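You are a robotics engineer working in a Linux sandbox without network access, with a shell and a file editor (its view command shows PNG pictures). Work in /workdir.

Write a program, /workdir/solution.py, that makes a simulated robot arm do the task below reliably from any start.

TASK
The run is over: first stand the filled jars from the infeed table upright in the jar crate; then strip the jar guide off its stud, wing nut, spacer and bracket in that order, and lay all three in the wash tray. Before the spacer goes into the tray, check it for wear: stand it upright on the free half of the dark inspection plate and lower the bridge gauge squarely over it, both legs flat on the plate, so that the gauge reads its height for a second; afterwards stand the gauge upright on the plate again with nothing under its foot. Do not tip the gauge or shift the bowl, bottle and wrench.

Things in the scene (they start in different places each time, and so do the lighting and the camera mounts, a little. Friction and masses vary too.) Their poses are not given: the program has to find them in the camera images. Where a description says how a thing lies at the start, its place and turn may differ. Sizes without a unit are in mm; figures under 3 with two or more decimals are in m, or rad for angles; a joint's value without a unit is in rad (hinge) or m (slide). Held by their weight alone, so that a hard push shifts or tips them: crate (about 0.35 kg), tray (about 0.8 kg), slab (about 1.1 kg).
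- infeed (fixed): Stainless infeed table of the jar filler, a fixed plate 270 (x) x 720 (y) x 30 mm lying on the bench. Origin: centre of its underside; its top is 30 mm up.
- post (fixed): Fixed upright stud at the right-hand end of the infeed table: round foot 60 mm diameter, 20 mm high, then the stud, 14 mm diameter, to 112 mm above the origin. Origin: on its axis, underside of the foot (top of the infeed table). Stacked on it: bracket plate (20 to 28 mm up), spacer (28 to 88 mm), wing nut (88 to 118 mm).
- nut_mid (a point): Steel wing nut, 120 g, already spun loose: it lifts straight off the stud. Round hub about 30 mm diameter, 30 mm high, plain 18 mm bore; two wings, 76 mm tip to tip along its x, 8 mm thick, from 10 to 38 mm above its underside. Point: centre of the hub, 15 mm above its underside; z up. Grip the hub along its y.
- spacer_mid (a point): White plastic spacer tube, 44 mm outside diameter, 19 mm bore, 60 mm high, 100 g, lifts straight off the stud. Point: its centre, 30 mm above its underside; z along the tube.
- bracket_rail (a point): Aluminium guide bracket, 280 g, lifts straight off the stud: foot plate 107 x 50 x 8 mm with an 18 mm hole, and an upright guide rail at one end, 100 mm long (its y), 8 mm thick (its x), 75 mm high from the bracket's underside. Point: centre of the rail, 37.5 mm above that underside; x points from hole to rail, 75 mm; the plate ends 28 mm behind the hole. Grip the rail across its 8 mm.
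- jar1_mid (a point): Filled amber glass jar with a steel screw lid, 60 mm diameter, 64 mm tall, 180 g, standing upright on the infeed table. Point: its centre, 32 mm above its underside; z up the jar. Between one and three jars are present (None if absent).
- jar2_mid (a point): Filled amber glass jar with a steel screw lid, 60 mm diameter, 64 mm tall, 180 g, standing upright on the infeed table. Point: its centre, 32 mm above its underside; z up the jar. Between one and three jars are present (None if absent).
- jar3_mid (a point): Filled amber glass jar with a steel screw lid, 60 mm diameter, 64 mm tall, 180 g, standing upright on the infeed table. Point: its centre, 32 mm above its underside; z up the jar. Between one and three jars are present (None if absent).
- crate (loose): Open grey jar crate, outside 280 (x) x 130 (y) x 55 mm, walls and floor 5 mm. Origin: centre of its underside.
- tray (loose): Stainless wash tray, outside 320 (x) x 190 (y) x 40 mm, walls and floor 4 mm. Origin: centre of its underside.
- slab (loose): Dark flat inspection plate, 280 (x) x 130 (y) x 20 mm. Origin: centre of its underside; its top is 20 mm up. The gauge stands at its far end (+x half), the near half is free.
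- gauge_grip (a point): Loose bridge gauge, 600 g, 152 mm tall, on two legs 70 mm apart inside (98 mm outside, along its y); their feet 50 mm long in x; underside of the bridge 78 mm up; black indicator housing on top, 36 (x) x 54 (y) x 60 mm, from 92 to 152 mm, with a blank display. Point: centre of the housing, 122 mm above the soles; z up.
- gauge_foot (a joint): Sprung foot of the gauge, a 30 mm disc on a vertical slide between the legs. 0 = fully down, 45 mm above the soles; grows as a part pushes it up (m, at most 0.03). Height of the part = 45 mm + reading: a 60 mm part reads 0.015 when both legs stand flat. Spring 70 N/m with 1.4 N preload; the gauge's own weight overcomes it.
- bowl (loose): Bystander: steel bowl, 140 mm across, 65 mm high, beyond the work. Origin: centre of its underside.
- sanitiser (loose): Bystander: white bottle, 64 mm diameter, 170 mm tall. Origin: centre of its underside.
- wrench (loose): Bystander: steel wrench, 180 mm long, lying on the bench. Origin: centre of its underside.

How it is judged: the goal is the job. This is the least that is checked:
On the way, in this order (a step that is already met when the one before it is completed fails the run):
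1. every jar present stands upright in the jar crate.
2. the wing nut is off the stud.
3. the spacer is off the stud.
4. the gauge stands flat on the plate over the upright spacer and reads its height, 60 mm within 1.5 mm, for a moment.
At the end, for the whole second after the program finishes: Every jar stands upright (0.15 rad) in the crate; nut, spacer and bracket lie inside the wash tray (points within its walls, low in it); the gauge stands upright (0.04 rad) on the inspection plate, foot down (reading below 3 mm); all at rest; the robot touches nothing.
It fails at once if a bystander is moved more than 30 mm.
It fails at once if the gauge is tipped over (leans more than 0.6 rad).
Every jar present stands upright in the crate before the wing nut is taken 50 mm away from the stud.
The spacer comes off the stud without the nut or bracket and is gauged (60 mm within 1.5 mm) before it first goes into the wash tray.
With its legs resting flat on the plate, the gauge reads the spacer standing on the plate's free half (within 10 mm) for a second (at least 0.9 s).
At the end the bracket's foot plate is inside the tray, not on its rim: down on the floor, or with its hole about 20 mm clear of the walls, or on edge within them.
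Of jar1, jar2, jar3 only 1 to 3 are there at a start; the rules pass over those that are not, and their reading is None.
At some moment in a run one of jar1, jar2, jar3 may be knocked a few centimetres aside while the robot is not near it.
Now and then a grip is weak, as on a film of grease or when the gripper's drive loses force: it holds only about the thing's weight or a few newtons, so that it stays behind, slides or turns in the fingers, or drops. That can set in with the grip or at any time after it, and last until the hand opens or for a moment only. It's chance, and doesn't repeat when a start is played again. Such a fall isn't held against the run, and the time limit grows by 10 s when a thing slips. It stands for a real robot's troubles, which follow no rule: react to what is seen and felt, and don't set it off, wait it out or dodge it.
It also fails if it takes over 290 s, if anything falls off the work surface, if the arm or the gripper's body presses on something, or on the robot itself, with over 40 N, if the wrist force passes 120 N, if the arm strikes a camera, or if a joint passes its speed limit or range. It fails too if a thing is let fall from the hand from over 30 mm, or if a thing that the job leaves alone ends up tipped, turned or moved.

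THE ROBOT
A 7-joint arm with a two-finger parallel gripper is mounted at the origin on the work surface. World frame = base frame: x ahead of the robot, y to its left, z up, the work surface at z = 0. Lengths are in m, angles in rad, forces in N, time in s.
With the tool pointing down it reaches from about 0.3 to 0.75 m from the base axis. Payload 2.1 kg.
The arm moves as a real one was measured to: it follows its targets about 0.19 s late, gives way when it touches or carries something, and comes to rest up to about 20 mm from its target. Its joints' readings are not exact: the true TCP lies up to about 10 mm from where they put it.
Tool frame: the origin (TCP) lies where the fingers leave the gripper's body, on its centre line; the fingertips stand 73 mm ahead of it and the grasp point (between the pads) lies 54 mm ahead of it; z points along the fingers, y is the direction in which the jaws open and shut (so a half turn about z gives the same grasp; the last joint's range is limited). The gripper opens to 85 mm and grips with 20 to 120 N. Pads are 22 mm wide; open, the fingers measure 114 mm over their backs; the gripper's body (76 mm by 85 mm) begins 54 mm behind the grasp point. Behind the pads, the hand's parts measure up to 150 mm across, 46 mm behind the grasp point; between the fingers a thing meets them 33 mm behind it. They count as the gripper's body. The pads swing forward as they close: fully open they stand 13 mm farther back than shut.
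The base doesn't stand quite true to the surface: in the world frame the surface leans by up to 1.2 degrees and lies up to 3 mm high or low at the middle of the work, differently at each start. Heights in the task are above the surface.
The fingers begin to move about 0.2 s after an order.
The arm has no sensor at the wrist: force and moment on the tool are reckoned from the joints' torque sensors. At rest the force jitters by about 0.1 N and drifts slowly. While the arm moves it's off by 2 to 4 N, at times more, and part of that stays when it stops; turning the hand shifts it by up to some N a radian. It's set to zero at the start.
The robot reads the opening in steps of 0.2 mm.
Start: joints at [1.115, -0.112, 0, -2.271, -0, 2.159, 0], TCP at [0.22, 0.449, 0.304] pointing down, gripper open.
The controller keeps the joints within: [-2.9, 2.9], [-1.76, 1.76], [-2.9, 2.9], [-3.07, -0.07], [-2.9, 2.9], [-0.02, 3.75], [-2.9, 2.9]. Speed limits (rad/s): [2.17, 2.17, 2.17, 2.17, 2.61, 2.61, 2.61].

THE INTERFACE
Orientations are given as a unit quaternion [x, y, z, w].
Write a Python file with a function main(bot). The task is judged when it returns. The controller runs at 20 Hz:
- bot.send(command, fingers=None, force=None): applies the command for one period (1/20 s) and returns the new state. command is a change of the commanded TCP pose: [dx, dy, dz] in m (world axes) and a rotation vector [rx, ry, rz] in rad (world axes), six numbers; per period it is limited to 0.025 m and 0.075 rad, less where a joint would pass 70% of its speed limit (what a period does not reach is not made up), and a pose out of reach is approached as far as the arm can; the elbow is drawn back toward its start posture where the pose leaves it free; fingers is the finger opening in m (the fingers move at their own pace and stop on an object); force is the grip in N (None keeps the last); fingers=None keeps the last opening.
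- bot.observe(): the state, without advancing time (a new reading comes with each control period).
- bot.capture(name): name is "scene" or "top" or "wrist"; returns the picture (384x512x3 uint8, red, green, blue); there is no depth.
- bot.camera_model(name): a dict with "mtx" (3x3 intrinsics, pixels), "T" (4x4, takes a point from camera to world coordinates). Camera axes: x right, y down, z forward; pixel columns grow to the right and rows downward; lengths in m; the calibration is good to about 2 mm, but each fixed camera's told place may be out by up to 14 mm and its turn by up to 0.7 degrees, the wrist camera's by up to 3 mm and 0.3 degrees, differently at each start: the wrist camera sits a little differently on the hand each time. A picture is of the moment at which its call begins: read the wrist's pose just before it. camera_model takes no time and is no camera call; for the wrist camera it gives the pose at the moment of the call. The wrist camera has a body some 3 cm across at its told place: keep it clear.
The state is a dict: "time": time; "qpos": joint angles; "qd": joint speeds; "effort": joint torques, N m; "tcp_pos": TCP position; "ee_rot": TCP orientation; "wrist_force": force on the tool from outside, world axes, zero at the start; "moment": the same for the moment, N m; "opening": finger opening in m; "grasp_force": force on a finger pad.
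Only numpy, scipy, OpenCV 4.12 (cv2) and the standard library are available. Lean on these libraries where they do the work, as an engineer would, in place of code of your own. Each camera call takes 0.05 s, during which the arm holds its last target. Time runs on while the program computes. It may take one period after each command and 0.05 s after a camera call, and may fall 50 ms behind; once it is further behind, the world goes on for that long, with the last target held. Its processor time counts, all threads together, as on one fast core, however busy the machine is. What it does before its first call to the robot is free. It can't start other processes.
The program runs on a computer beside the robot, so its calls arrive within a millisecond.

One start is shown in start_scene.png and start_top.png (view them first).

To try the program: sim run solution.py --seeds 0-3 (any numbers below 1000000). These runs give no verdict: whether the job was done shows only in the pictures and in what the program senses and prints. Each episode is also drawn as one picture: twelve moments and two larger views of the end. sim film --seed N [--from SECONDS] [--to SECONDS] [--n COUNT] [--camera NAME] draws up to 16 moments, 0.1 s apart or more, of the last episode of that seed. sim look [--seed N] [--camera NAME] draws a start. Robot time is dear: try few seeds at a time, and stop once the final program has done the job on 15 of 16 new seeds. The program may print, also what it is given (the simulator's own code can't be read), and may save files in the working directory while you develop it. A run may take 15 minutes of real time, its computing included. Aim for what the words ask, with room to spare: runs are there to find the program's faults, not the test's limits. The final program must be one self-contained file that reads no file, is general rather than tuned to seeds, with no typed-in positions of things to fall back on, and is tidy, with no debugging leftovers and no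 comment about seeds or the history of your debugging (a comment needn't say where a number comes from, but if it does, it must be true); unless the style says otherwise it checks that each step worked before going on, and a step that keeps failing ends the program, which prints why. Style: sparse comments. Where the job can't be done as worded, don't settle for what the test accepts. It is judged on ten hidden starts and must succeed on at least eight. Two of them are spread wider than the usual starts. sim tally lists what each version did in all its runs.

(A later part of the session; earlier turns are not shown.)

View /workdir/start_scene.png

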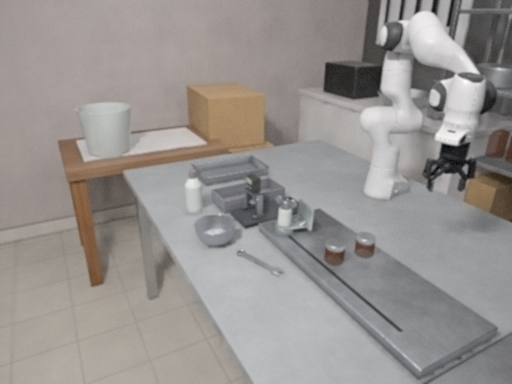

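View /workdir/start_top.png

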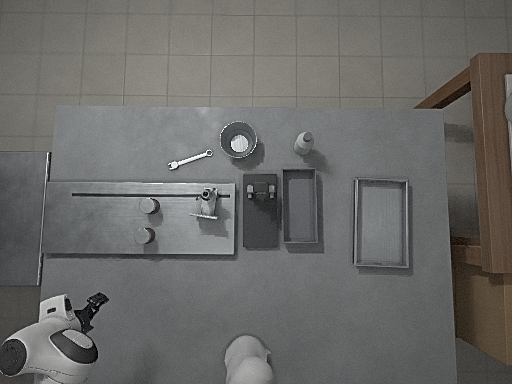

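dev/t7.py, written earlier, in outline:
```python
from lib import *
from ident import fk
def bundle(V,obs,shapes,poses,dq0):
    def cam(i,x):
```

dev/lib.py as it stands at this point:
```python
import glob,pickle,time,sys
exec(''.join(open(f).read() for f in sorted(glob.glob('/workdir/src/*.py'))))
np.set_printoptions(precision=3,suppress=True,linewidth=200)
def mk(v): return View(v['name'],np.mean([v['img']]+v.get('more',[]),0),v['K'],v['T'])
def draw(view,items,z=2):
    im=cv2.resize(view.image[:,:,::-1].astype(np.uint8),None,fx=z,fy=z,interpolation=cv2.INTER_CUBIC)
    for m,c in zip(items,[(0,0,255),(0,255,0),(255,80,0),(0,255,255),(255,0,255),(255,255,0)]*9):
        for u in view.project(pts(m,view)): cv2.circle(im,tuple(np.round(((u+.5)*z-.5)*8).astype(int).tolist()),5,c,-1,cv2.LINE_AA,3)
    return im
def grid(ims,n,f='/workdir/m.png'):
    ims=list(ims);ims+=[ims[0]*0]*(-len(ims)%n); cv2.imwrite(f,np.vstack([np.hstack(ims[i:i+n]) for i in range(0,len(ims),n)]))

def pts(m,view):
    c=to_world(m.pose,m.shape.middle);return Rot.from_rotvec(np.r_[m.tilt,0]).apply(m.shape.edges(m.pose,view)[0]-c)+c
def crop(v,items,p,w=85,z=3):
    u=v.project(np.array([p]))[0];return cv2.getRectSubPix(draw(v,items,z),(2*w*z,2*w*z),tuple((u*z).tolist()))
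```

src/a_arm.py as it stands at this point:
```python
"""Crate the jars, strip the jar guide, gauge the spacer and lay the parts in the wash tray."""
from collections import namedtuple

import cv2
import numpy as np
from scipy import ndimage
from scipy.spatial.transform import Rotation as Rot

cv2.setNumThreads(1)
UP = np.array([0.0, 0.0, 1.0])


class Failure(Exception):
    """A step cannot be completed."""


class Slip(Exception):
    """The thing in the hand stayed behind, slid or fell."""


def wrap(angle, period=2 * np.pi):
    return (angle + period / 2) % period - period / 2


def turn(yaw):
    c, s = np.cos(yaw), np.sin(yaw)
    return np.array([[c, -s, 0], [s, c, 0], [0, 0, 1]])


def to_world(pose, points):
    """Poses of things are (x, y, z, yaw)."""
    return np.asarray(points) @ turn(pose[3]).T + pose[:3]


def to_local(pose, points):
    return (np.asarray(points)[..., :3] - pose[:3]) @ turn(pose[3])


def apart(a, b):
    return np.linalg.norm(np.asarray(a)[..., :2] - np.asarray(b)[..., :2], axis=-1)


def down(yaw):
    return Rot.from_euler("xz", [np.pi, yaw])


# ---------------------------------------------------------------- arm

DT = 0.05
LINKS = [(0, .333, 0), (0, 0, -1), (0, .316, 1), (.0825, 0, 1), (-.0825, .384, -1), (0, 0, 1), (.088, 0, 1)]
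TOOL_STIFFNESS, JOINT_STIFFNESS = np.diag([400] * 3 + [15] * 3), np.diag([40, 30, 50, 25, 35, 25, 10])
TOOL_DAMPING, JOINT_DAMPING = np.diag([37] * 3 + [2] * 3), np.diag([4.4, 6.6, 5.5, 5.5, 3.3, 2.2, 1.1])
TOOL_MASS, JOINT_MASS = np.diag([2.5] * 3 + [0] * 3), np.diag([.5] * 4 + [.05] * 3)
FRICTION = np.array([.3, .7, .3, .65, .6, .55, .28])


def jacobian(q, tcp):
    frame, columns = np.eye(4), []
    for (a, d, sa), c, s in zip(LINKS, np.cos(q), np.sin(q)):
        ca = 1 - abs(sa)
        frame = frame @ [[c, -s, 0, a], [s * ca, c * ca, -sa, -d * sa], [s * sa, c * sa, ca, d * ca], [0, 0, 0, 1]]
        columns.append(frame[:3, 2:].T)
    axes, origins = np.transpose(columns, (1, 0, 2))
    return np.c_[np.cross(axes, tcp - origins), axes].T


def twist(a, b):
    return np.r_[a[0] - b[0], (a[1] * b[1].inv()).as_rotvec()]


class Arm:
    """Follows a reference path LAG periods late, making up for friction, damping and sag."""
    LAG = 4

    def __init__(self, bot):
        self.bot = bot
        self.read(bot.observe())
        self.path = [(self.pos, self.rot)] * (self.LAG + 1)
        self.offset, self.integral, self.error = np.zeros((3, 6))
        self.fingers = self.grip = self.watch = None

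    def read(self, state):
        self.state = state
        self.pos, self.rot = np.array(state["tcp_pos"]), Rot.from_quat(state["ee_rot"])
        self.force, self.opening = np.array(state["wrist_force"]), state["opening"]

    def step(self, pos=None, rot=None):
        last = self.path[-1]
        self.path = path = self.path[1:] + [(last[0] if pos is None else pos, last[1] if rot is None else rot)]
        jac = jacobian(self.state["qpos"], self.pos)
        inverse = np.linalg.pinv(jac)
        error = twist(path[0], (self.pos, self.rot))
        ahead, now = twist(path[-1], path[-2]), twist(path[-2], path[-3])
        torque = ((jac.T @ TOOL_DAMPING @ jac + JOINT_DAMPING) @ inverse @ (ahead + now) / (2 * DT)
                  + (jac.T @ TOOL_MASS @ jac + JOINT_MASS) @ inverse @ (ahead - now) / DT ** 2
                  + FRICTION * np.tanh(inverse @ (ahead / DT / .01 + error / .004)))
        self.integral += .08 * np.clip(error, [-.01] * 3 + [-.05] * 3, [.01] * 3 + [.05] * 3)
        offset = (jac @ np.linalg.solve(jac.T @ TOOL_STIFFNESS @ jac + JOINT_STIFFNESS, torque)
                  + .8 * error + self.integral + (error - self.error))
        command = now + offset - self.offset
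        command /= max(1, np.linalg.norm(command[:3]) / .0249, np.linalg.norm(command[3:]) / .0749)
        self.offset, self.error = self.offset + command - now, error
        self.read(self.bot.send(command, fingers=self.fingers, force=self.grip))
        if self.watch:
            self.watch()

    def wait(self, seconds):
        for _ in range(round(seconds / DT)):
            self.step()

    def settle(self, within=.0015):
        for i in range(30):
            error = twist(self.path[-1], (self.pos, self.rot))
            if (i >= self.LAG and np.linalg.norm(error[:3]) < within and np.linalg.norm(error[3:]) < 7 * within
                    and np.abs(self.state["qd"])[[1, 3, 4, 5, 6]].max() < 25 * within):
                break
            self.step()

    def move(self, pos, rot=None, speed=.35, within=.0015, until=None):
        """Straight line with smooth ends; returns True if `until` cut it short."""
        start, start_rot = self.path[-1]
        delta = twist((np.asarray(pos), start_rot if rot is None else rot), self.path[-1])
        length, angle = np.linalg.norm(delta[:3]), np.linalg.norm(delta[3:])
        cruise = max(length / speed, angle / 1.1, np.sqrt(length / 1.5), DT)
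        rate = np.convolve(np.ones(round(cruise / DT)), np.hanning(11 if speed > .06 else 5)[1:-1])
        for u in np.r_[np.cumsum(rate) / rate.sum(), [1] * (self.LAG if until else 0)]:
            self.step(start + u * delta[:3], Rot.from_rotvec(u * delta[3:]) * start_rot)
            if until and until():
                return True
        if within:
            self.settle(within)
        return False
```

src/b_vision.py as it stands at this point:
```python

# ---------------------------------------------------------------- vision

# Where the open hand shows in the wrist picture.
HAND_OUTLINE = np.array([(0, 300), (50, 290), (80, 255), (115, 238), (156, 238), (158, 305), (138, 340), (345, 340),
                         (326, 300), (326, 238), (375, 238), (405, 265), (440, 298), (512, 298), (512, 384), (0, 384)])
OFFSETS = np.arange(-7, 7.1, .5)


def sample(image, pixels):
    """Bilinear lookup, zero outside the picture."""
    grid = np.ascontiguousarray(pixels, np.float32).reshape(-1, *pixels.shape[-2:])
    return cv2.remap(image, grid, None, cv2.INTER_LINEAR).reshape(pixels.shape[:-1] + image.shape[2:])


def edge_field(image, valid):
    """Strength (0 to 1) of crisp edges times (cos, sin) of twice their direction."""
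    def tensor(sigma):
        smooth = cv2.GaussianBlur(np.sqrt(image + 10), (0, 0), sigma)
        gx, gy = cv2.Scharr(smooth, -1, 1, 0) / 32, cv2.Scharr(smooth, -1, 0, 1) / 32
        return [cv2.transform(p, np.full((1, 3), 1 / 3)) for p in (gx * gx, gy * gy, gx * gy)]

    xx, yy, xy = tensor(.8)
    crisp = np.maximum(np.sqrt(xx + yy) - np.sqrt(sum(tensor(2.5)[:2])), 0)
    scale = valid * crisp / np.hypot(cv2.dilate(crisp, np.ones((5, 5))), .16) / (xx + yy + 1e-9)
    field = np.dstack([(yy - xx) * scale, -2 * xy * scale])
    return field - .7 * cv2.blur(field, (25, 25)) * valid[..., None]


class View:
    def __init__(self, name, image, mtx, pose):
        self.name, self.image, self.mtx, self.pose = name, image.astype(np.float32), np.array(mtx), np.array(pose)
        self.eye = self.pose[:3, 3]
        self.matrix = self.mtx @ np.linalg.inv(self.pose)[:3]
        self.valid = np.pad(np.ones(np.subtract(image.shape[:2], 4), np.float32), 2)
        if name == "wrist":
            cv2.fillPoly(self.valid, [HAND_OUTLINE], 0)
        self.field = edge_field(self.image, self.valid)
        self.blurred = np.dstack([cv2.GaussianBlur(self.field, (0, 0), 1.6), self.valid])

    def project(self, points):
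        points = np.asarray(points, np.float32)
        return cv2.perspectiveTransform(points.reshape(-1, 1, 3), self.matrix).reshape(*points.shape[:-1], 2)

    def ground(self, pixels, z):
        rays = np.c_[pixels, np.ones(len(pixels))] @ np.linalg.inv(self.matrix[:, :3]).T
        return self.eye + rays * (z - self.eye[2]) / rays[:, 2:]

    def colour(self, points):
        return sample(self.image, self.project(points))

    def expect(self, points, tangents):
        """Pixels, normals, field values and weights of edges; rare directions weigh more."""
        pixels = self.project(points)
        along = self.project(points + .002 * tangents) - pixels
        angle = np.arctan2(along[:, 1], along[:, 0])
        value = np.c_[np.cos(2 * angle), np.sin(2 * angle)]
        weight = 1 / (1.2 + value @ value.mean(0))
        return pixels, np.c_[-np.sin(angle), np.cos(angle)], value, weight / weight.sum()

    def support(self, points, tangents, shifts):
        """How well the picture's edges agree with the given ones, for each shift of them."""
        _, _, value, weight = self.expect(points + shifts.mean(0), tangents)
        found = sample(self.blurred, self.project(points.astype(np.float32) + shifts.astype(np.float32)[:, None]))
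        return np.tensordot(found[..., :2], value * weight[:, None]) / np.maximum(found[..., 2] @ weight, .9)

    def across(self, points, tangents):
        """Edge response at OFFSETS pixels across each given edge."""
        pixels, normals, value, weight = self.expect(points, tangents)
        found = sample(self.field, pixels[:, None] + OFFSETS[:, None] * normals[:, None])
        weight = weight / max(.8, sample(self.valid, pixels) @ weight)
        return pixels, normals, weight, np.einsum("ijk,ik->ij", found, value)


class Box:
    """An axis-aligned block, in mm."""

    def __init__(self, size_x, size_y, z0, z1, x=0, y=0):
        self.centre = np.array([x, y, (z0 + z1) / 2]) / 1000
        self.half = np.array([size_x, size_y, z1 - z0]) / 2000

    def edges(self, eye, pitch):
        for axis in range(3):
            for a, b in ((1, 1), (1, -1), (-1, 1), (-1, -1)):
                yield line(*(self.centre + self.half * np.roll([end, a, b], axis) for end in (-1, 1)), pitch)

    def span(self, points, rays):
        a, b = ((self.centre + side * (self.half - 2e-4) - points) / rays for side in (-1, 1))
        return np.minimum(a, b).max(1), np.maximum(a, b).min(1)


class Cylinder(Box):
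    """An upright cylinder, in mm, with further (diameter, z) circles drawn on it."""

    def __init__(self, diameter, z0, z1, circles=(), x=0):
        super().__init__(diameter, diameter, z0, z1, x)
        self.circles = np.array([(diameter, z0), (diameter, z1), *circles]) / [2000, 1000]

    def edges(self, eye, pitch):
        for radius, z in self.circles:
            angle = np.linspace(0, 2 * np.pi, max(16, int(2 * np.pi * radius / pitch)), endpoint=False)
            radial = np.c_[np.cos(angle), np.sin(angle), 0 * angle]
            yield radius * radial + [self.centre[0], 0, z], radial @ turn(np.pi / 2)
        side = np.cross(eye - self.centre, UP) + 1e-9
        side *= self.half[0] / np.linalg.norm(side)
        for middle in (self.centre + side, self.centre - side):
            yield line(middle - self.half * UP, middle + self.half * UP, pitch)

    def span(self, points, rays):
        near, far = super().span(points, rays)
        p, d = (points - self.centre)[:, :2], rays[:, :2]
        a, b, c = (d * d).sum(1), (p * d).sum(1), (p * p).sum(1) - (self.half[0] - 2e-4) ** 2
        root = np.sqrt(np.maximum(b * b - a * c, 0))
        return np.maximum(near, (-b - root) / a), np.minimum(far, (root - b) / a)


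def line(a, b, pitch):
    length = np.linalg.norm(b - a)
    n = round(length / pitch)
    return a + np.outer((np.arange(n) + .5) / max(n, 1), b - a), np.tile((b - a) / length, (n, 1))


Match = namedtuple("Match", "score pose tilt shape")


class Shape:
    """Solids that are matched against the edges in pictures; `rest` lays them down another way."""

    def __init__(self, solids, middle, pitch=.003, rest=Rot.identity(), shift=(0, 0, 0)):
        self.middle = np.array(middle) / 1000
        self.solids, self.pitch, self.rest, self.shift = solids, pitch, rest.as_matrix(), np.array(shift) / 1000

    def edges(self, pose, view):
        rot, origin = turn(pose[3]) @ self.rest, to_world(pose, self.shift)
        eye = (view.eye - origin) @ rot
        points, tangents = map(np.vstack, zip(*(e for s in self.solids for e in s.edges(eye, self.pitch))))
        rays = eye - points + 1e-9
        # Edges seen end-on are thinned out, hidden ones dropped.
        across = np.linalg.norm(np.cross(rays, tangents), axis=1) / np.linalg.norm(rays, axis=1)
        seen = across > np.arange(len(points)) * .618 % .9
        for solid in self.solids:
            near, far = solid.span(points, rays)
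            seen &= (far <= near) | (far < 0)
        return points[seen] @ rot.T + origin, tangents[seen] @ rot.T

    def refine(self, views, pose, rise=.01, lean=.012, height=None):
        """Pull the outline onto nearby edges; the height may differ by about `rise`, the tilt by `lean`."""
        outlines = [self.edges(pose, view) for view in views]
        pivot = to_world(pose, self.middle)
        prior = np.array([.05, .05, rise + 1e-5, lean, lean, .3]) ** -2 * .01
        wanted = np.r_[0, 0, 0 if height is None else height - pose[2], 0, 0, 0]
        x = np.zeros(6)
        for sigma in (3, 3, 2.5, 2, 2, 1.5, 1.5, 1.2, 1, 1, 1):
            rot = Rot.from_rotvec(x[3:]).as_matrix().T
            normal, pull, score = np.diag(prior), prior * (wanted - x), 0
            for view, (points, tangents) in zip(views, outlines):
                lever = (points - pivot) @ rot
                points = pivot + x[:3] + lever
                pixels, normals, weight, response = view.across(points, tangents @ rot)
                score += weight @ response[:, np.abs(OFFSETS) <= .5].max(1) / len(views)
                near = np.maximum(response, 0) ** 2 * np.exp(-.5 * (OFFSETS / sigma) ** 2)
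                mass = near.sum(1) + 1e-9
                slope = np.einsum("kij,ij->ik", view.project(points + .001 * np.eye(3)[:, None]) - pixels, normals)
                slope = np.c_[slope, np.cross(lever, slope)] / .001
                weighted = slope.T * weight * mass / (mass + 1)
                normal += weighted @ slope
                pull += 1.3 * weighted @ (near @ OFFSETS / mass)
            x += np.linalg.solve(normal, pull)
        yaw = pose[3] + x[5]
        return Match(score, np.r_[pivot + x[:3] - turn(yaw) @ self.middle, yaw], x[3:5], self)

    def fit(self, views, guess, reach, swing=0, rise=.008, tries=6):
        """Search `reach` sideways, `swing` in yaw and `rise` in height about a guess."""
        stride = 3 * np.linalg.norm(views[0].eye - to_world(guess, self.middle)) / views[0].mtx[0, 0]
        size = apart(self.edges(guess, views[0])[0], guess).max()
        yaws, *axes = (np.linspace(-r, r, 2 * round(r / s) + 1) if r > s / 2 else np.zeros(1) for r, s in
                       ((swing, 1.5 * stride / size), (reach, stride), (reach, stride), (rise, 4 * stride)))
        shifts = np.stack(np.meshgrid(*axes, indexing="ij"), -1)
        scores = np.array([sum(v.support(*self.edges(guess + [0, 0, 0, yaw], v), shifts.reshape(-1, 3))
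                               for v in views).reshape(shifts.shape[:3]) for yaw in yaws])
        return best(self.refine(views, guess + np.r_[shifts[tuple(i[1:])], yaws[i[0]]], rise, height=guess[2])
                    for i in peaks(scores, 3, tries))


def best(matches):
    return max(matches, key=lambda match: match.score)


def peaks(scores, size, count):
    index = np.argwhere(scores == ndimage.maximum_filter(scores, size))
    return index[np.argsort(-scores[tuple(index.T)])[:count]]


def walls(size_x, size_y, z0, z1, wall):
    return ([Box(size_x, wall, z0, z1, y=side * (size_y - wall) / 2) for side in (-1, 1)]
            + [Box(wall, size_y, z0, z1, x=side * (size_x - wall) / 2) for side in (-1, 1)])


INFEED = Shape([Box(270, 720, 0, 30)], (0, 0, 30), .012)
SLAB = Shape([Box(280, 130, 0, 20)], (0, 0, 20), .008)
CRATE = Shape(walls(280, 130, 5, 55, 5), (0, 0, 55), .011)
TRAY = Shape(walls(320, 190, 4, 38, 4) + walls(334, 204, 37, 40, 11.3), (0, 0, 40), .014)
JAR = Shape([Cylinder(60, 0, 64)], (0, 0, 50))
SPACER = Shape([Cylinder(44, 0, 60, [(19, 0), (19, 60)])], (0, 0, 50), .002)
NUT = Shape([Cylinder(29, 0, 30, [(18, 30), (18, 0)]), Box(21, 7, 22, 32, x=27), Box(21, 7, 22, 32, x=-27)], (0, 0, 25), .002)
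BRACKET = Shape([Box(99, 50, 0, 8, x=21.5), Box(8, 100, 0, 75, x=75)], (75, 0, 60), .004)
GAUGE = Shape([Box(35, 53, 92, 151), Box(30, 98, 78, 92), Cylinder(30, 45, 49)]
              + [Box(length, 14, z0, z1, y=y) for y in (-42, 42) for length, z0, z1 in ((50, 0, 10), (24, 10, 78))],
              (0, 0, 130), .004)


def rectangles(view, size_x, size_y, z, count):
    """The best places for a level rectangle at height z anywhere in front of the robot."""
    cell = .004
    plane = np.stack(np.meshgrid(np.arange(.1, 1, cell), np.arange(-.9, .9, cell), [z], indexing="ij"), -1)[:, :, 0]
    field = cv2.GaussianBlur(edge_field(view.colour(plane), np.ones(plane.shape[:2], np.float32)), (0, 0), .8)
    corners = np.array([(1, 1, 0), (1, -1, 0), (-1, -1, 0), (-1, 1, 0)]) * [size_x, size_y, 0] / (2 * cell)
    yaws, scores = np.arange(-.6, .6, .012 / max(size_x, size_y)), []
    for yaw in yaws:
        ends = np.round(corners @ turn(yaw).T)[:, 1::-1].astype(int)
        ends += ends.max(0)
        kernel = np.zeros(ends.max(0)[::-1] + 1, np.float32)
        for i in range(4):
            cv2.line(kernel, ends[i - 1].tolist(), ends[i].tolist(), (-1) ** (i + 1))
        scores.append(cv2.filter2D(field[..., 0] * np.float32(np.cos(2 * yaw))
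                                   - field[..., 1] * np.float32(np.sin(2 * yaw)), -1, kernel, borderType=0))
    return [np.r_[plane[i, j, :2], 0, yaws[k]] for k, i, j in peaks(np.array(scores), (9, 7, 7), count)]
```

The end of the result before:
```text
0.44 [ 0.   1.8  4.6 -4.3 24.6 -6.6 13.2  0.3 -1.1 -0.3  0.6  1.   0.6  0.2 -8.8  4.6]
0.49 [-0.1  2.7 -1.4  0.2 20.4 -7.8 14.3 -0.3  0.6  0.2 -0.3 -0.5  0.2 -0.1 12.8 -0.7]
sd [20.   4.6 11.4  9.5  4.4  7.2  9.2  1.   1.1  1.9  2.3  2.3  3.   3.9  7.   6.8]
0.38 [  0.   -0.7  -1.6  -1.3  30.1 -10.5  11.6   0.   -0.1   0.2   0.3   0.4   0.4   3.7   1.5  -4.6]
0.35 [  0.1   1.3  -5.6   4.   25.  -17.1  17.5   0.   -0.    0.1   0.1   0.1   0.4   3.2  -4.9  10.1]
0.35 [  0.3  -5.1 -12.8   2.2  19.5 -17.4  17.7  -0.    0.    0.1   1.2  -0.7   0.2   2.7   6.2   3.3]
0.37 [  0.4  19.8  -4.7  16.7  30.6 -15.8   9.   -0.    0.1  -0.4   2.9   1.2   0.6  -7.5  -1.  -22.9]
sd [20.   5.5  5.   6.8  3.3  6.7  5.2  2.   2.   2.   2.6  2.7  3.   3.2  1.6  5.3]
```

```bash
cd /workdir; cat > dev/t8.py <<'E'
from t7 import *
from multiprocessing import Pool
def cor(v,dq):
    q=v['st']['qpos'];return dict(v,T=fk(q+dq)[-1]@np.linalg.inv(fk(q)[-1])@v['T'],st=dict(v['st'],qpos=q+dq))
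def job(a):
    s,dq=a
    if s>3:
        V,g=pickle.load(open(f'data/c{s}.pkl','rb'));V=[cor(v,dq) for v in V[1:]];p0=TRAY.fit([mk(V[0])],g,.045,.07,.012).pose;print(s,np.round((p0-g)*1e3),end=' ')
        bundle(V,[(i,0) for i in range(len(V))],[TRAY],[p0],np.zeros(7))
    else:
        V,L,G=pickle.load(open(f'data/g{s}.pkl','rb'));V=[cor(v,dq) for v in V[2:]];W=lambda t:[mk(v) for v in V if v['tag']==t]
        P=[sh.fit(W(n),G[n],.045,.07,.012).pose for n,sh in (('slab',SLAB),('crate',CRATE),('tray',TRAY))]+[INFEED.fit(W('jars')+W('stack')[:2],G['inf'],.04,.05,.001).pose]
        obs=[(i,k) for i,v in enumerate(V) for k in range(4) if abs(v['st']['tcp_pos'][1]-P[k][1])<(.4 if k==3 else .2)];print(s,np.round((P[1]-G['crate'])*1e3),end=' ')
        bundle(V,obs,[SLAB,CRATE,TRAY,INFEED],P,np.zeros(7))
    sys.stdout.flush()
if __name__=='__main__':
  for dq in ([0,0,-.003,0,.028,-.012,.025],[0,0,0,0,.033,-.012,.04]):
    print(dq,flush=True);Pool(4).map(job,[(s,np.array(dq)) for s in range(6)])
E
OMP_NUM_THREADS=1 python3 dev/t8.py
```

```text
[0, 0, -0.003, 0, 0.028, -0.012, 0.025]
0 [  1.  -6.   3. -19.] 0.37 [ -0.   -0.8   2.6  -0.1   3.6   1.8 -14.1  -0.   -0.1   0.2  -0.1   0.2  -0.3   4.    4.2  -6.7]
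3 [  2.   9.  -3. -12.] 0.37 [  0.3  19.7  -2.9  18.8   2.3  -6.5 -14.7  -0.    0.1  -0.3   2.7   1.4   0.1  -6.6  -0.9 -22.7]
1 [ 11. -21.   4. -18.] 0.35 [ 0.   1.7 -3.6  5.6 -3.  -6.8 -6.7 -0.  -0.   0.1  0.   0.2 -0.1  3.6 -4.9 10.2]
2 [ -5.   0.  -1. -17.] 0.33 [  0.2  -4.9 -10.3   1.6  -9.   -4.1  -4.   -0.   -0.    0.1   0.7  -0.9  -0.3   2.6   5.8   2.5]
4 [ 14. -14.   8. -10.] 0.43 [-0.   2.9  5.8 -1.8 -2.2  3.6 -7.7  0.3 -1.  -0.3  0.7  1.   0.1  0.5 -8.7  5.1]
5 [ -0.  -9.  -4. -18.] 0.49 [-0.   2.9 -1.4  1.8 -7.5  2.6 -5.4 -0.2  0.6  0.2 -0.4 -0.5 -0.2  0.4 12.7 -0. ]
[0, 0, 0, 0, 0.033, -0.012, 0.04]
0 [ -1.  -2.   4. -33.] 0.37 [  0.   -1.5   0.1   0.1  -2.    1.4 -28.   -0.   -0.1   0.2  -0.1   0.4  -0.5   4.4   4.2  -7. ]
1 [ 14. -18.   2. -33.] 0.35 [  0.    1.5  -6.8   5.4  -8.3  -6.6 -20.7   0.   -0.    0.1   0.    0.5  -0.3   3.6  -4.8  10. ]
3 [  2.  12.  -2. -26.] 0.36 [  0.3  19.2  -5.5  18.   -3.3  -6.1 -28.5  -0.    0.1  -0.3   2.6   1.6  -0.2  -6.6  -0.9 -22.3]
2 [ -6.   3.  -1. -32.] 0.31 [  0.1  -5.6 -11.1  -0.1 -12.9  -3.1 -18.9  -0.   -0.    0.1  -0.3  -1.2  -0.8   2.6   6.1   2.8]
4 [ 16. -11.   8. -24.] 0.43 [ -0.    2.9   2.9  -1.1  -7.7   3.8 -19.5   0.3  -1.   -0.3   0.7   1.1  -0.2   0.6  -9.3   4.8]
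5 [  2.  -6.  -5. -32.] 0.49 [ -0.    2.8  -5.5   1.6 -12.9   2.5 -17.1  -0.3   0.5   0.2  -0.4  -0.4  -0.5   0.1  11.9   0.2]
```

```bash
cd /workdir; cat > dev/ed.py <<'E'
class F:
    def __init__(s,f): s.f='/workdir/src/'+f; s.s=open(s.f).read()
    def cut(s,a,b,new):
        i=s.s.index(a);j=s.s.index(b,i) if b else len(s.s);s.s=s.s[:i]+new+s.s[j:];s.w()
    def rep(s,a,b):
        assert s.s.count(a)==1,(s.s.count(a),a);s.s=s.s.replace(a,b);s.w()
    def w(s): open(s.f,'w').write(s.s)
E
python3 - <<'E'
import sys;sys.path.insert(0,'dev')
from ed import F
a=F('a_arm.py')
a.rep("from scipy.spatial.t","from scipy.spatial import KDTree\nfrom scipy.spatial.t")
a.cut('def down(yaw)','# ------','''def lattice(*axes):
    return np.stack(np.meshgrid(*axes, indexing="ij"), -1)


''')
a.cut('\n\ndef jacobian','def twist','''JOINT_BIAS = np.array([0, .002, -.003, .002, .025, -.012, .015])
TOOL_LENGTH = .2078


def kinematics(q):
    """TCP frame and Jacobian."""
    frame, columns = np.eye(4), []
    for (a, d, sa), c, s in zip(LINKS, np.cos(q), np.sin(q)):
        ca = 1 - abs(sa)
        frame = frame @ [[c, -s, 0, a], [s * ca, c * ca, -sa, -d * sa], [s * sa, c * sa, ca, d * ca], [0, 0, 0, 1]]
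        columns.append(frame[:3, 2:].T)
    axes, origins = np.transpose(columns, (1, 0, 2))
    frame[:3, 3] += TOOL_LENGTH * frame[:3, 2]
    return frame, np.c_[np.cross(axes, frame[:3, 3] - origins), axes].T


def attitude(hand):
    """Poses of the hand are (x, y, z, yaw, pitch); at pitch 0 it points down."""
    return Rot.from_euler("xyz", [np.pi, hand[4], hand[3]])


''')
a.rep("        self.offset, self.integral, self.error","        self.hand = np.r_[self.pos, self.rot.as_euler(\"xyz\")[:0:-1]]\n        self.load = 0\n        self.offset, self.integral, self.error")
a.cut('        self.pos, self.rot = np.array(state','        inverse =','''        frame, self.jac = kinematics(state["qpos"] + JOINT_BIAS)
        self.pos, self.rot = frame[:3, 3], Rot.from_matrix(frame[:3, :3])
        self.opening = state["opening"]
        self.forces.append(state["wrist_force"])

    def force(self, periods=3):
        return np.mean(list(self.forces)[-periods:], 0)

    def step(self):
        self.path = path = self.path[1:] + [(self.hand[:3].copy(), attitude(self.hand))]
        jac = self.jac
''')
a.rep("        self.bot = bot\n","        self.bot, self.forces = bot, deque(maxlen=20)\n")
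a.rep("import namedtuple","import deque, namedtuple")
a.rep("error / .004)))","error / .004)) + jac[2] * self.load)")
a.cut('    def move',None,'''    def move(self, route, speed=.35, within=.0015, until=None):
        """Through one or more poses with smooth ends; returns True if `until` cut it short."""
        route = np.vstack([self.hand, route])
        legs = np.diff(route, axis=0)
        lengths = np.linalg.norm(legs[:, :3], axis=1) + 1e-6
        speed = min(speed, np.sqrt(lengths.sum()))
        times = np.r_[0, np.cumsum(np.maximum(lengths / speed, np.linalg.norm(legs[:, 3:], axis=1)))]
        ticks = np.linspace(0, times[-1], int(times[-1] / DT) + 2)
        window = np.hanning(11)[1:-1] / 5
        poses = [np.convolve(np.pad(np.interp(ticks, times, axis), (7, 8 + self.LAG), "edge"), window, "valid")
                 for axis in route.T]
        for self.hand in np.transpose(poses):
            self.step()
            if until and until():
                self.halt()
                return True
        if within:
            self.settle(within)
        return False

    def rise(self, height, **how):
        return self.move(self.hand + [0, 0, height, 0, 0], **how)

    def halt(self):
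        """Make the present position the target."""
        self.hand = np.r_[self.pos, self.hand[3:]]
        self.path = [(self.pos, rot) for _, rot in self.path]
        self.error[:3] = 0

    def jaws(self, opening):
        self.fingers = opening
        self.wait(.35)
        for _ in range(20):
            before = self.opening
            self.wait(.1)
            if abs(self.opening - before) < .0005:
                break

''')
a.rep('''for i in range(30):''','for _ in range(25):');a.rep("i >= self.LAG and ","")
v=F('b_vision.py')
v.rep('''    def span(self, points, rays):
        a, b =''','''    def skin(self):
        points = lattice(*(np.linspace(-1, 1, int(h / .003) + 2) for h in self.half)).reshape(-1, 3)
        return self.centre + self.half * points[np.abs(points).max(1) == 1]

    def span(self, points, rays):
        a, b =''')
v.rep('''    def span(self, points, rays):
        near, far =''','''    def skin(self):
        points = super().skin() - self.centre
        points[:, :2] /= np.maximum(1, apart(points, [0, 0]) / self.half[0])[:, None]
        return points + self.centre

    def span(self, points, rays):
        near, far =''')
v.rep("np.array(shift) / 1000\n","np.array(shift) / 1000\n        self.skin = np.vstack([solid.skin() for solid in solids]) @ self.rest.T + self.shift\n")
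v.rep('np.stack(np.meshgrid(*axes, indexing="ij"), -1)','lattice(*axes)')
v.rep('np.stack(np.meshgrid(np.arange(.1, 1, cell), np.arange(-.9, .9, cell), [z], indexing="ij"), -1)','lattice(np.arange(.1, 1, cell), np.arange(-.9, .9, cell), [z])')
v.rep("JAR = Shape","POST = Shape([Cylinder(60, 0, 20), Cylinder(14, 20, 112)], (0, 0, 20))\nSTACK = Shape([Cylinder(44, 28, 88), Cylinder(29, 88, 118, [(18, 118)])], (0, 0, 100), .002)\nJAR = Shape")
E
cat > dev/t9.py <<'E'
from lib import *
from t8 import cor
ims=[]
for s in range(4):
    V,L,G=pickle.load(open(f'data/g{s}.pkl','rb'));sc=mk(V[1]);V=[cor(v,JOINT_BIAS) for v in V[2:]];W=lambda t:[mk(v) for v in V if v['tag']==t];print(s)
    m=INFEED.fit(W('jars')+W('stack')[:2],G['inf'],.04,.03,.005);inf=m.pose;print(m[:3])
    def scan(sh,vs,ys,n):
        P=to_world(inf,lattice(np.arange(-.135,.135,.003),np.arange(*ys,.003),[.03]))[:,:,0];c=np.r_[P.mean((0,1)),0]
        S=sum(v.support(*sh.edges(c,v),P.reshape(-1,3)-c[:3]) for v in vs).reshape(P.shape[:2])
        M=[sh.fit(vs,np.r_[P[tuple(i)],0],.008,0,.008,2) for i in peaks(S,15,n)]
        print(*['%.2f %s'%(m.score,m.pose[:3]) for m in M]);return M
    J=scan(JAR,W('jars'),(-.2,.15),5);st=best(scan(STACK,W('stack')[:2],(-.36,-.18),4))
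    st=STACK.fit(W('stack'),st.pose,.006);print(st[:3])
    b=BRACKET.fit(W('stack'),st.pose+[0,0,.02,0],.004,3.14,.002);n=NUT.fit(W('stack'),st.pose+[0,0,.088,0],.004,1.57,.002);print(b[:3],n[:3])
    ims+=[crop(W('jars')[1],J[:3],J[0].pose[:3]),crop(W('stack')[1],[b,n,st],n.pose[:3]-[.03,0,0]),crop(W('stack')[0],J[:3],J[0].pose[:3]+[0,0,.03]),crop(sc,J[:1],J[0].pose[:3])]
grid(ims,4)
E
python3 dev/t9.py
```

View /workdir/m.png

```text
0
(np.float32(0.2563566), array([0.43  , 0.3638, 0.0041, 0.0918]), array([0.0018, 0.0042]))
0.50 [0.3649 0.3159 0.0291] 0.47 [0.4768 0.3262 0.0318] 0.47 [0.4396 0.2287 0.0317] 0.17 [0.4634 0.388  0.0187] 0.15 [0.481  0.269  0.0271]
0.33 [0.5237 0.1003 0.0366] 0.12 [0.4793 0.0826 0.0422] 0.12 [0.4478 0.0386 0.0465] 0.10 [0.5528 0.1174 0.0423]
(np.float32(0.3302126), array([0.5239, 0.1002, 0.0363, 0.4434]), array([ 0.0102, -0.0319]))
(np.float32(0.42712098), array([0.5225, 0.1009, 0.0553, 3.4532]), array([ 0.0083, -0.0347])) (np.float32(0.29704306), array([0.5218, 0.0998, 0.1276, 0.2196]), array([ 0.0166, -0.0009]))
1
(np.float32(0.31390446), array([ 0.5135,  0.4336, -0.0006, -0.0034]), array([0.0007, 0.0063]))
0.49 [0.4422 0.3884 0.0214] 0.13 [0.4551 0.4544 0.0278] 0.11 [0.5395 0.5447 0.0312] 0.15 [0.6258 0.4092 0.0554] 0.14 [0.4184 0.3363 0.0273]
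0.26 [0.6102 0.1509 0.0324] 0.11 [0.5955 0.1108 0.0125] 0.14 [0.5518 0.1638 0.0336] 0.10 [0.5472 0.1195 0.0327]
(np.float32(0.2918473), array([ 0.6102,  0.1508,  0.033 , -0.1027]), array([-0.0108, -0.0284]))
(np.float32(0.38829702), array([0.6064, 0.1515, 0.053 , 2.8997]), array([0.005, 0.001])) (np.float32(0.25111106), array([ 0.6093,  0.1512,  0.1221, -0.2932]), array([0.0033, 0.0045]))
2
(np.float32(0.31455442), array([0.4866, 0.3542, 0.0011, 0.0108]), array([ 0.0142, -0.0085]))
0.48 [0.4205 0.3065 0.0255] 0.47 [0.5378 0.3178 0.0285] 0.47 [0.4794 0.2261 0.0247] 0.15 [0.5231 0.2624 0.0144] 0.10 [0.4757 0.2863 0.0247]
0.30 [0.561  0.0762 0.0269] 0.13 [0.513  0.0736 0.039 ] 0.13 [0.5312 0.0324 0.0334] 0.14 [0.5076 0.0318 0.041 ]
(np.float32(0.31722963), array([ 0.56  ,  0.0783,  0.0324, -0.6327]), array([ 0.0141, -0.0373]))
(np.float32(0.37599355), array([ 0.5607,  0.0799,  0.0518, -3.0522]), array([-0.005 , -0.0201])) (np.float32(0.28307235), array([0.559 , 0.0781, 0.1216, 0.5653]), array([ 0.0149, -0.0008]))
3
(np.float32(0.31056762), array([ 0.5136,  0.3541, -0.0024,  0.0291]), array([ 0.0024, -0.0166]))
0.53 [0.4556 0.3079 0.0175] 0.39 [0.5763 0.3074 0.027 ] 0.12 [0.4087 0.3437 0.0169] 0.16 [0.6318 0.2535 0.0454] 0.16 [0.5388 0.3532 0.035 ]
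0.34 [0.6039 0.0692 0.0335] 0.14 [0.5466 0.0719 0.0178] 0.09 [0.5952 0.0258 0.0362] 0.12 [0.605  0.1198 0.018 ]
(np.float32(0.3361736), array([0.6043, 0.069 , 0.0325, 0.5025]), array([-0.0052, -0.0496]))
(np.float32(0.40133324), array([0.6058, 0.0693, 0.0496, 2.9811]), array([-0.0131, -0.0415])) (np.float32(0.31853914), array([0.603 , 0.0688, 0.1211, 0.4866]), array([ 0.0108, -0.0052]))
```

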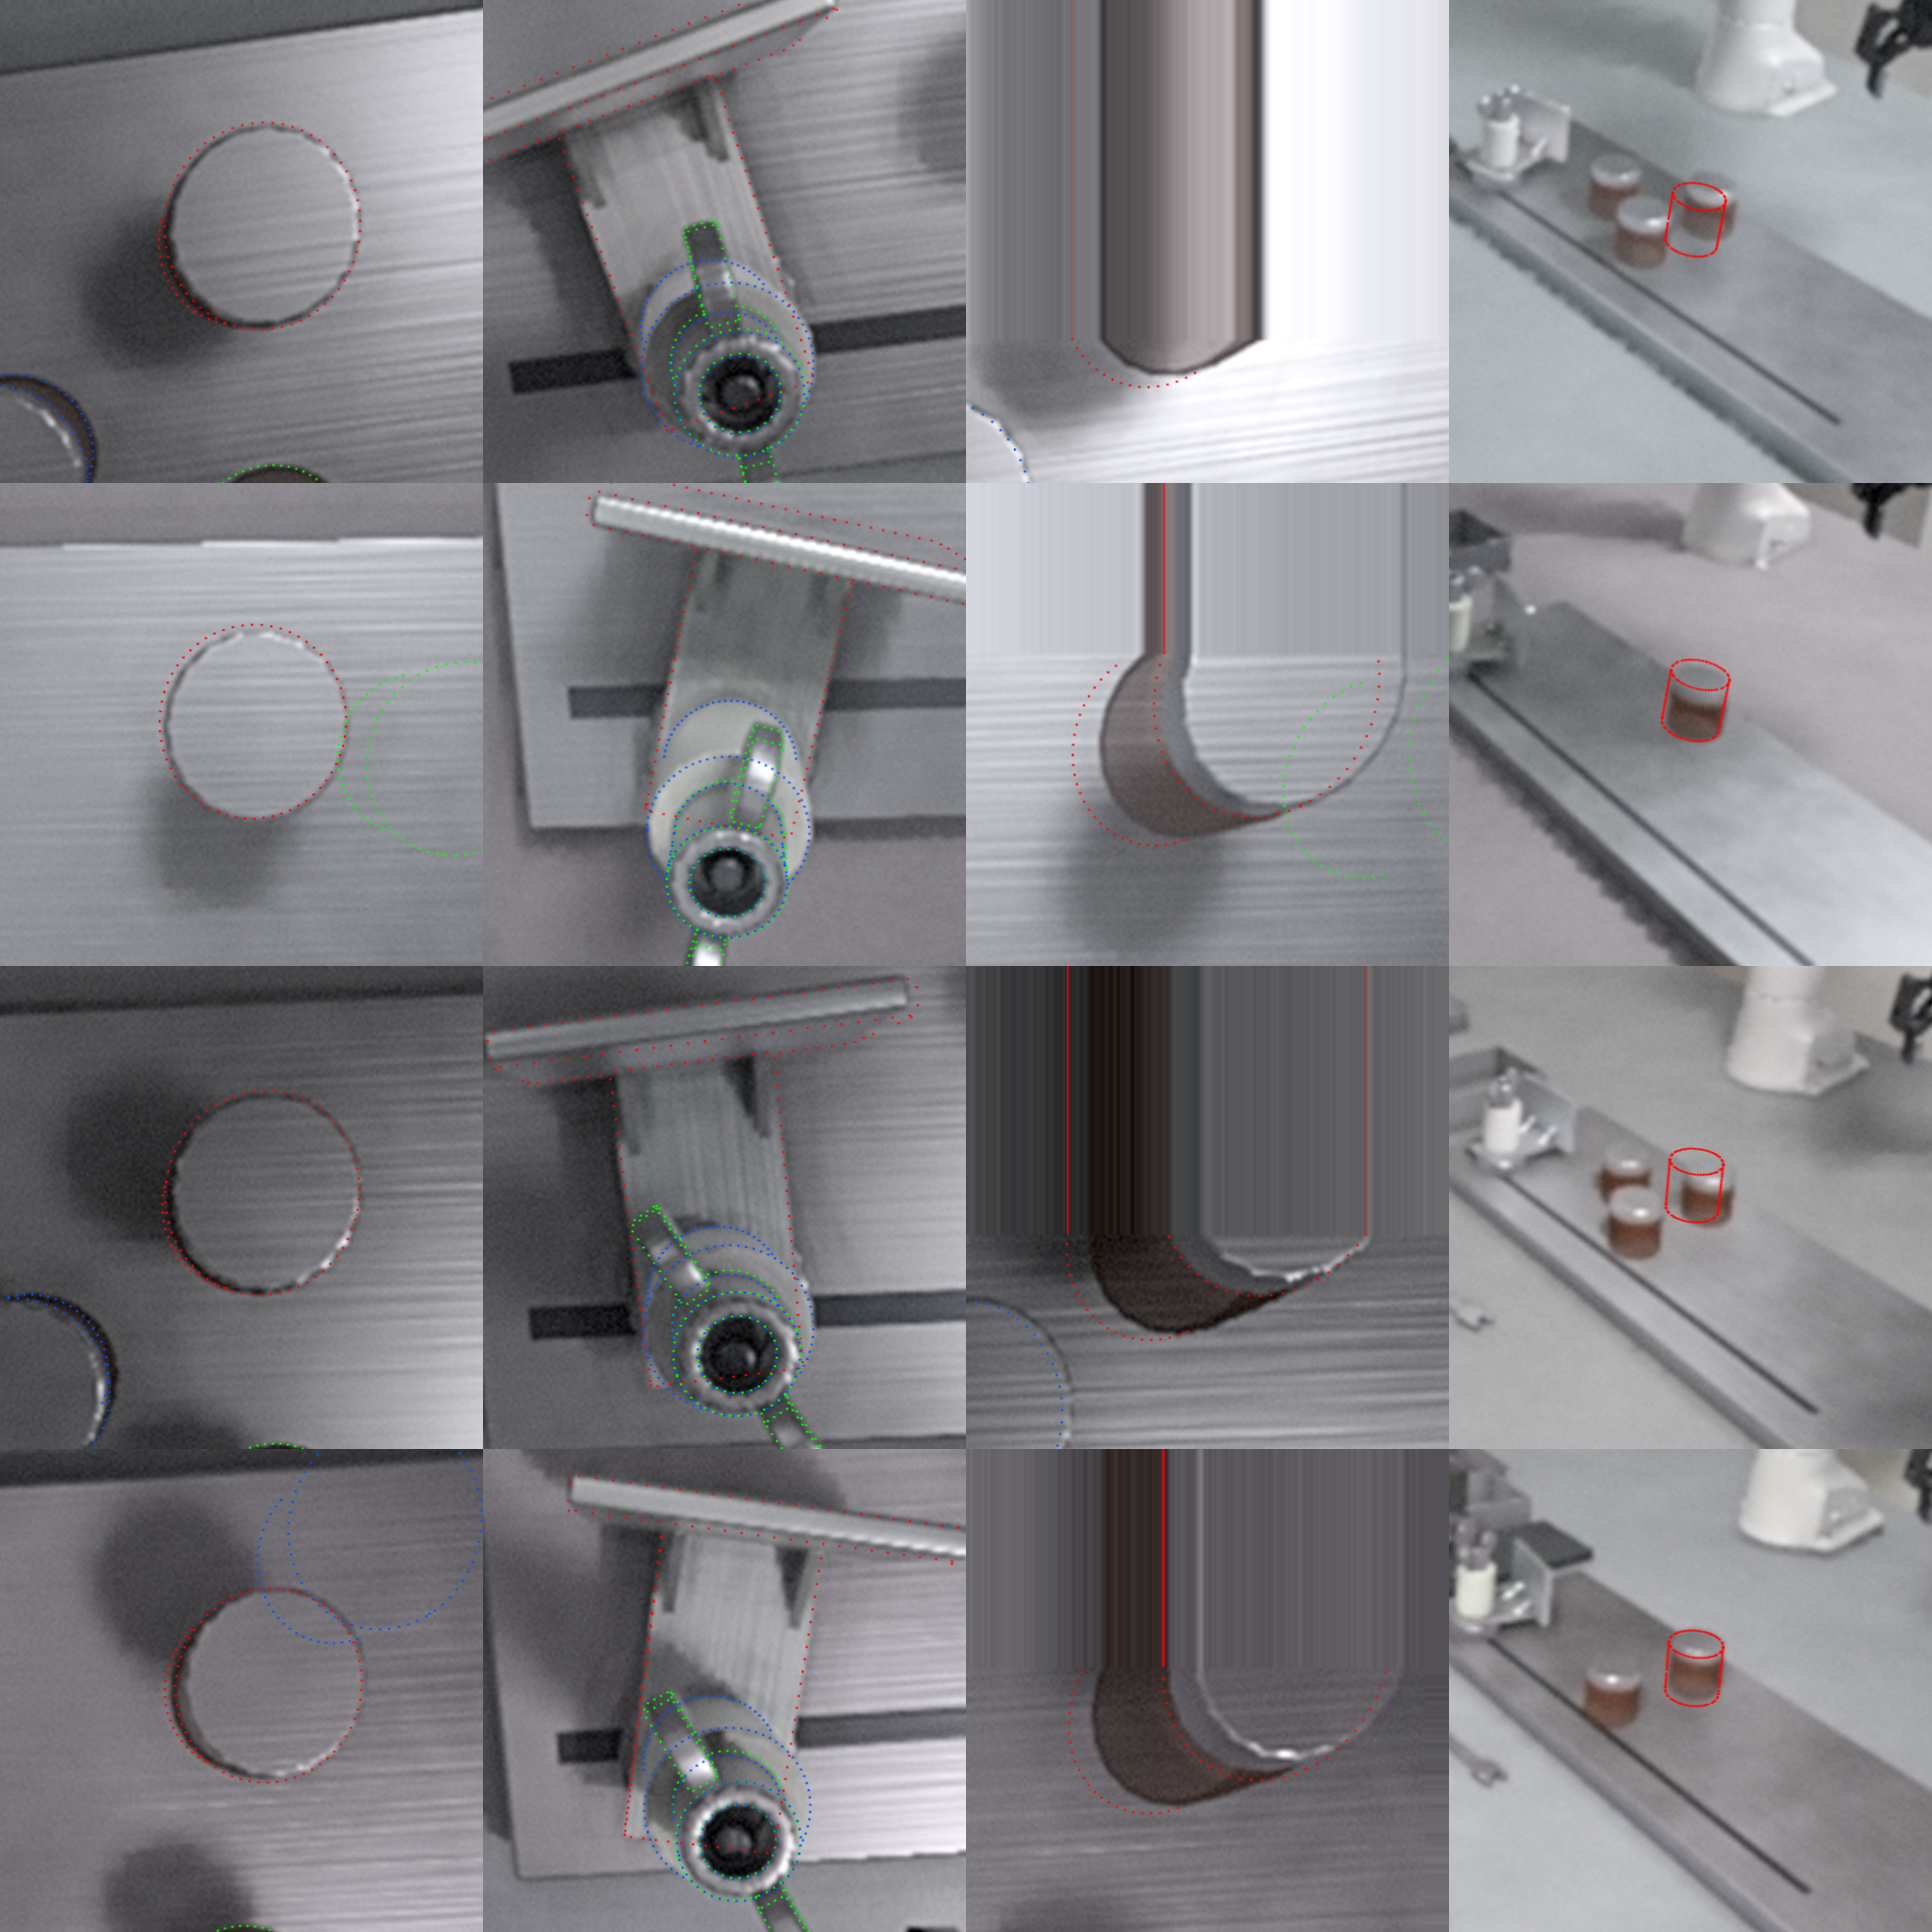

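```bash
cd /workdir; sed -i 's/lean=.012/lean=.007/' src/b_vision.py; cat > dev/t10.py <<'E'
from lib import *
from t8 import cor
D=dict(jar=[],nut=[],g=[],tray=[],st=[],br=[])
for s in range(4):
    V,L,G=pickle.load(open(f'data/g{s}.pkl','rb'));V=[cor(v,JOINT_BIAS) for v in V[2:]];W=lambda t:[mk(v) for v in V if v['tag']==t]
    J=[[(.365,.316),(.477,.326),(.44,.229)],[(.442,.388)],[(.42,.3065),(.538,.318),(.479,.226)],[(.4556,.308),(.576,.307)]][s]
    st=np.array([(.5235,.1,.036,0),(.6095,.151,.033,0),(.56,.078,.032,0),(.604,.069,.032,0)][s])
    D['jar']+=[(W('jars')+W('stack')[:1],np.r_[j,.031,0]) for j in J]
    D['st'].append((W('stack'),st));D['nut'].append((W('stack'),st+[0,0,.088,[.22,-.29,.565,.487][s]]));D['br'].append((W('stack'),st+[0,0,.02,[3.453,2.9,-3.052,2.981][s]]))
    sl=SLAB.fit(W('slab'),G['slab'],.045,.07,.012).pose;vs=W('gauge')+W('slab')
    D['g'].append((vs,GAUGE.fit(vs,np.r_[to_world(sl,[.07,0,.02]),sl[3]],.03,.3).pose));print(to_local(sl,D['g'][-1][1]))
    D['tray'].append((W('tray'),TRAY.fit(W('tray'),G['tray'],.045,.07,.012).pose))
M=dict(jar=(lambda a:Shape([Cylinder(a[0],a[1],63.5),Cylinder(a[2],a[3],a[4])],(0,0,50)),[57,52,59,2,46]),
nut=(lambda a:Shape([Cylinder(a[0],0,29.5,[(a[1],30)])]+[Box(a[2],a[3],a[4],a[5],x=k*a[6]) for k in (-1,1)],(0,0,25),.002),[28,18,21,7,22,32,27]),
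g=(lambda a:Shape([Box(a[0],a[1],92,a[2]),Box(a[3],a[7],78,92),Cylinder(30,45,a[6])]+[Box(l,14,z0,z1,y=y) for y in (-42,42) for l,z0,z1 in ((50,0,a[4]),(a[5],a[4],78))],(0,0,130),.004),[35,53,151,28,10,24,49,98]),
tray=(lambda a:Shape(walls(320,190,4,38,4)+walls(320+2*a[0],190+2*a[0],37,40,a[0]+a[1]),(0,0,40),.014),[7,4.3]))
def job(n):
    f,a=M[n];a=np.array(a,float)
    def sc(a): sh=f(a);R=[sh.refine(*d) for d in D[n]];return np.mean([r.score for r in R]),R
    b,R=sc(a);b0=b
    for st in (2,1,1):
        for i in range(len(a)):
            for d in (st,-st):
                c=a.copy();c[i]+=d;x,r=sc(c)
                if x>b+.001:a,b,R=c,x,r;break
    print(n,b0,b,a,np.array([(r.pose-d[1])[2]*1e3 for r,d in zip(R,D[n])]),flush=True)
from multiprocessing import Pool
Pool(4).map(job,list(M))
E
OMP_NUM_THREADS=1 python3 dev/t10.py
```

```text
[0.0644 0.0019 0.02  ]
[ 0.0703 -0.0131  0.0169]
[0.0668 0.0075 0.0186]
[0.0737 0.0026 0.0227]
tray 0.5136067 0.5554338 [6.  3.3] [-0.609  -0.0656 -0.2875 -0.4794]
nut 0.29870126 0.32330602 [26. 18. 21.  7. 21. 34. 27.] [2.1737 1.9863 2.4044 1.4478]
jar 0.4356109 0.4881976 [55. 48. 57.  2. 50.] [ 7.5769  9.091   7.2632  3.0191  5.3825  5.9478  2.7061 -1.5041  1.493 ]
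g 0.3889166 0.4716097 [ 32.  51. 149.  24.  10.  22.  49.  96.] [5.4911 5.3734 6.5355 4.477 ]
```

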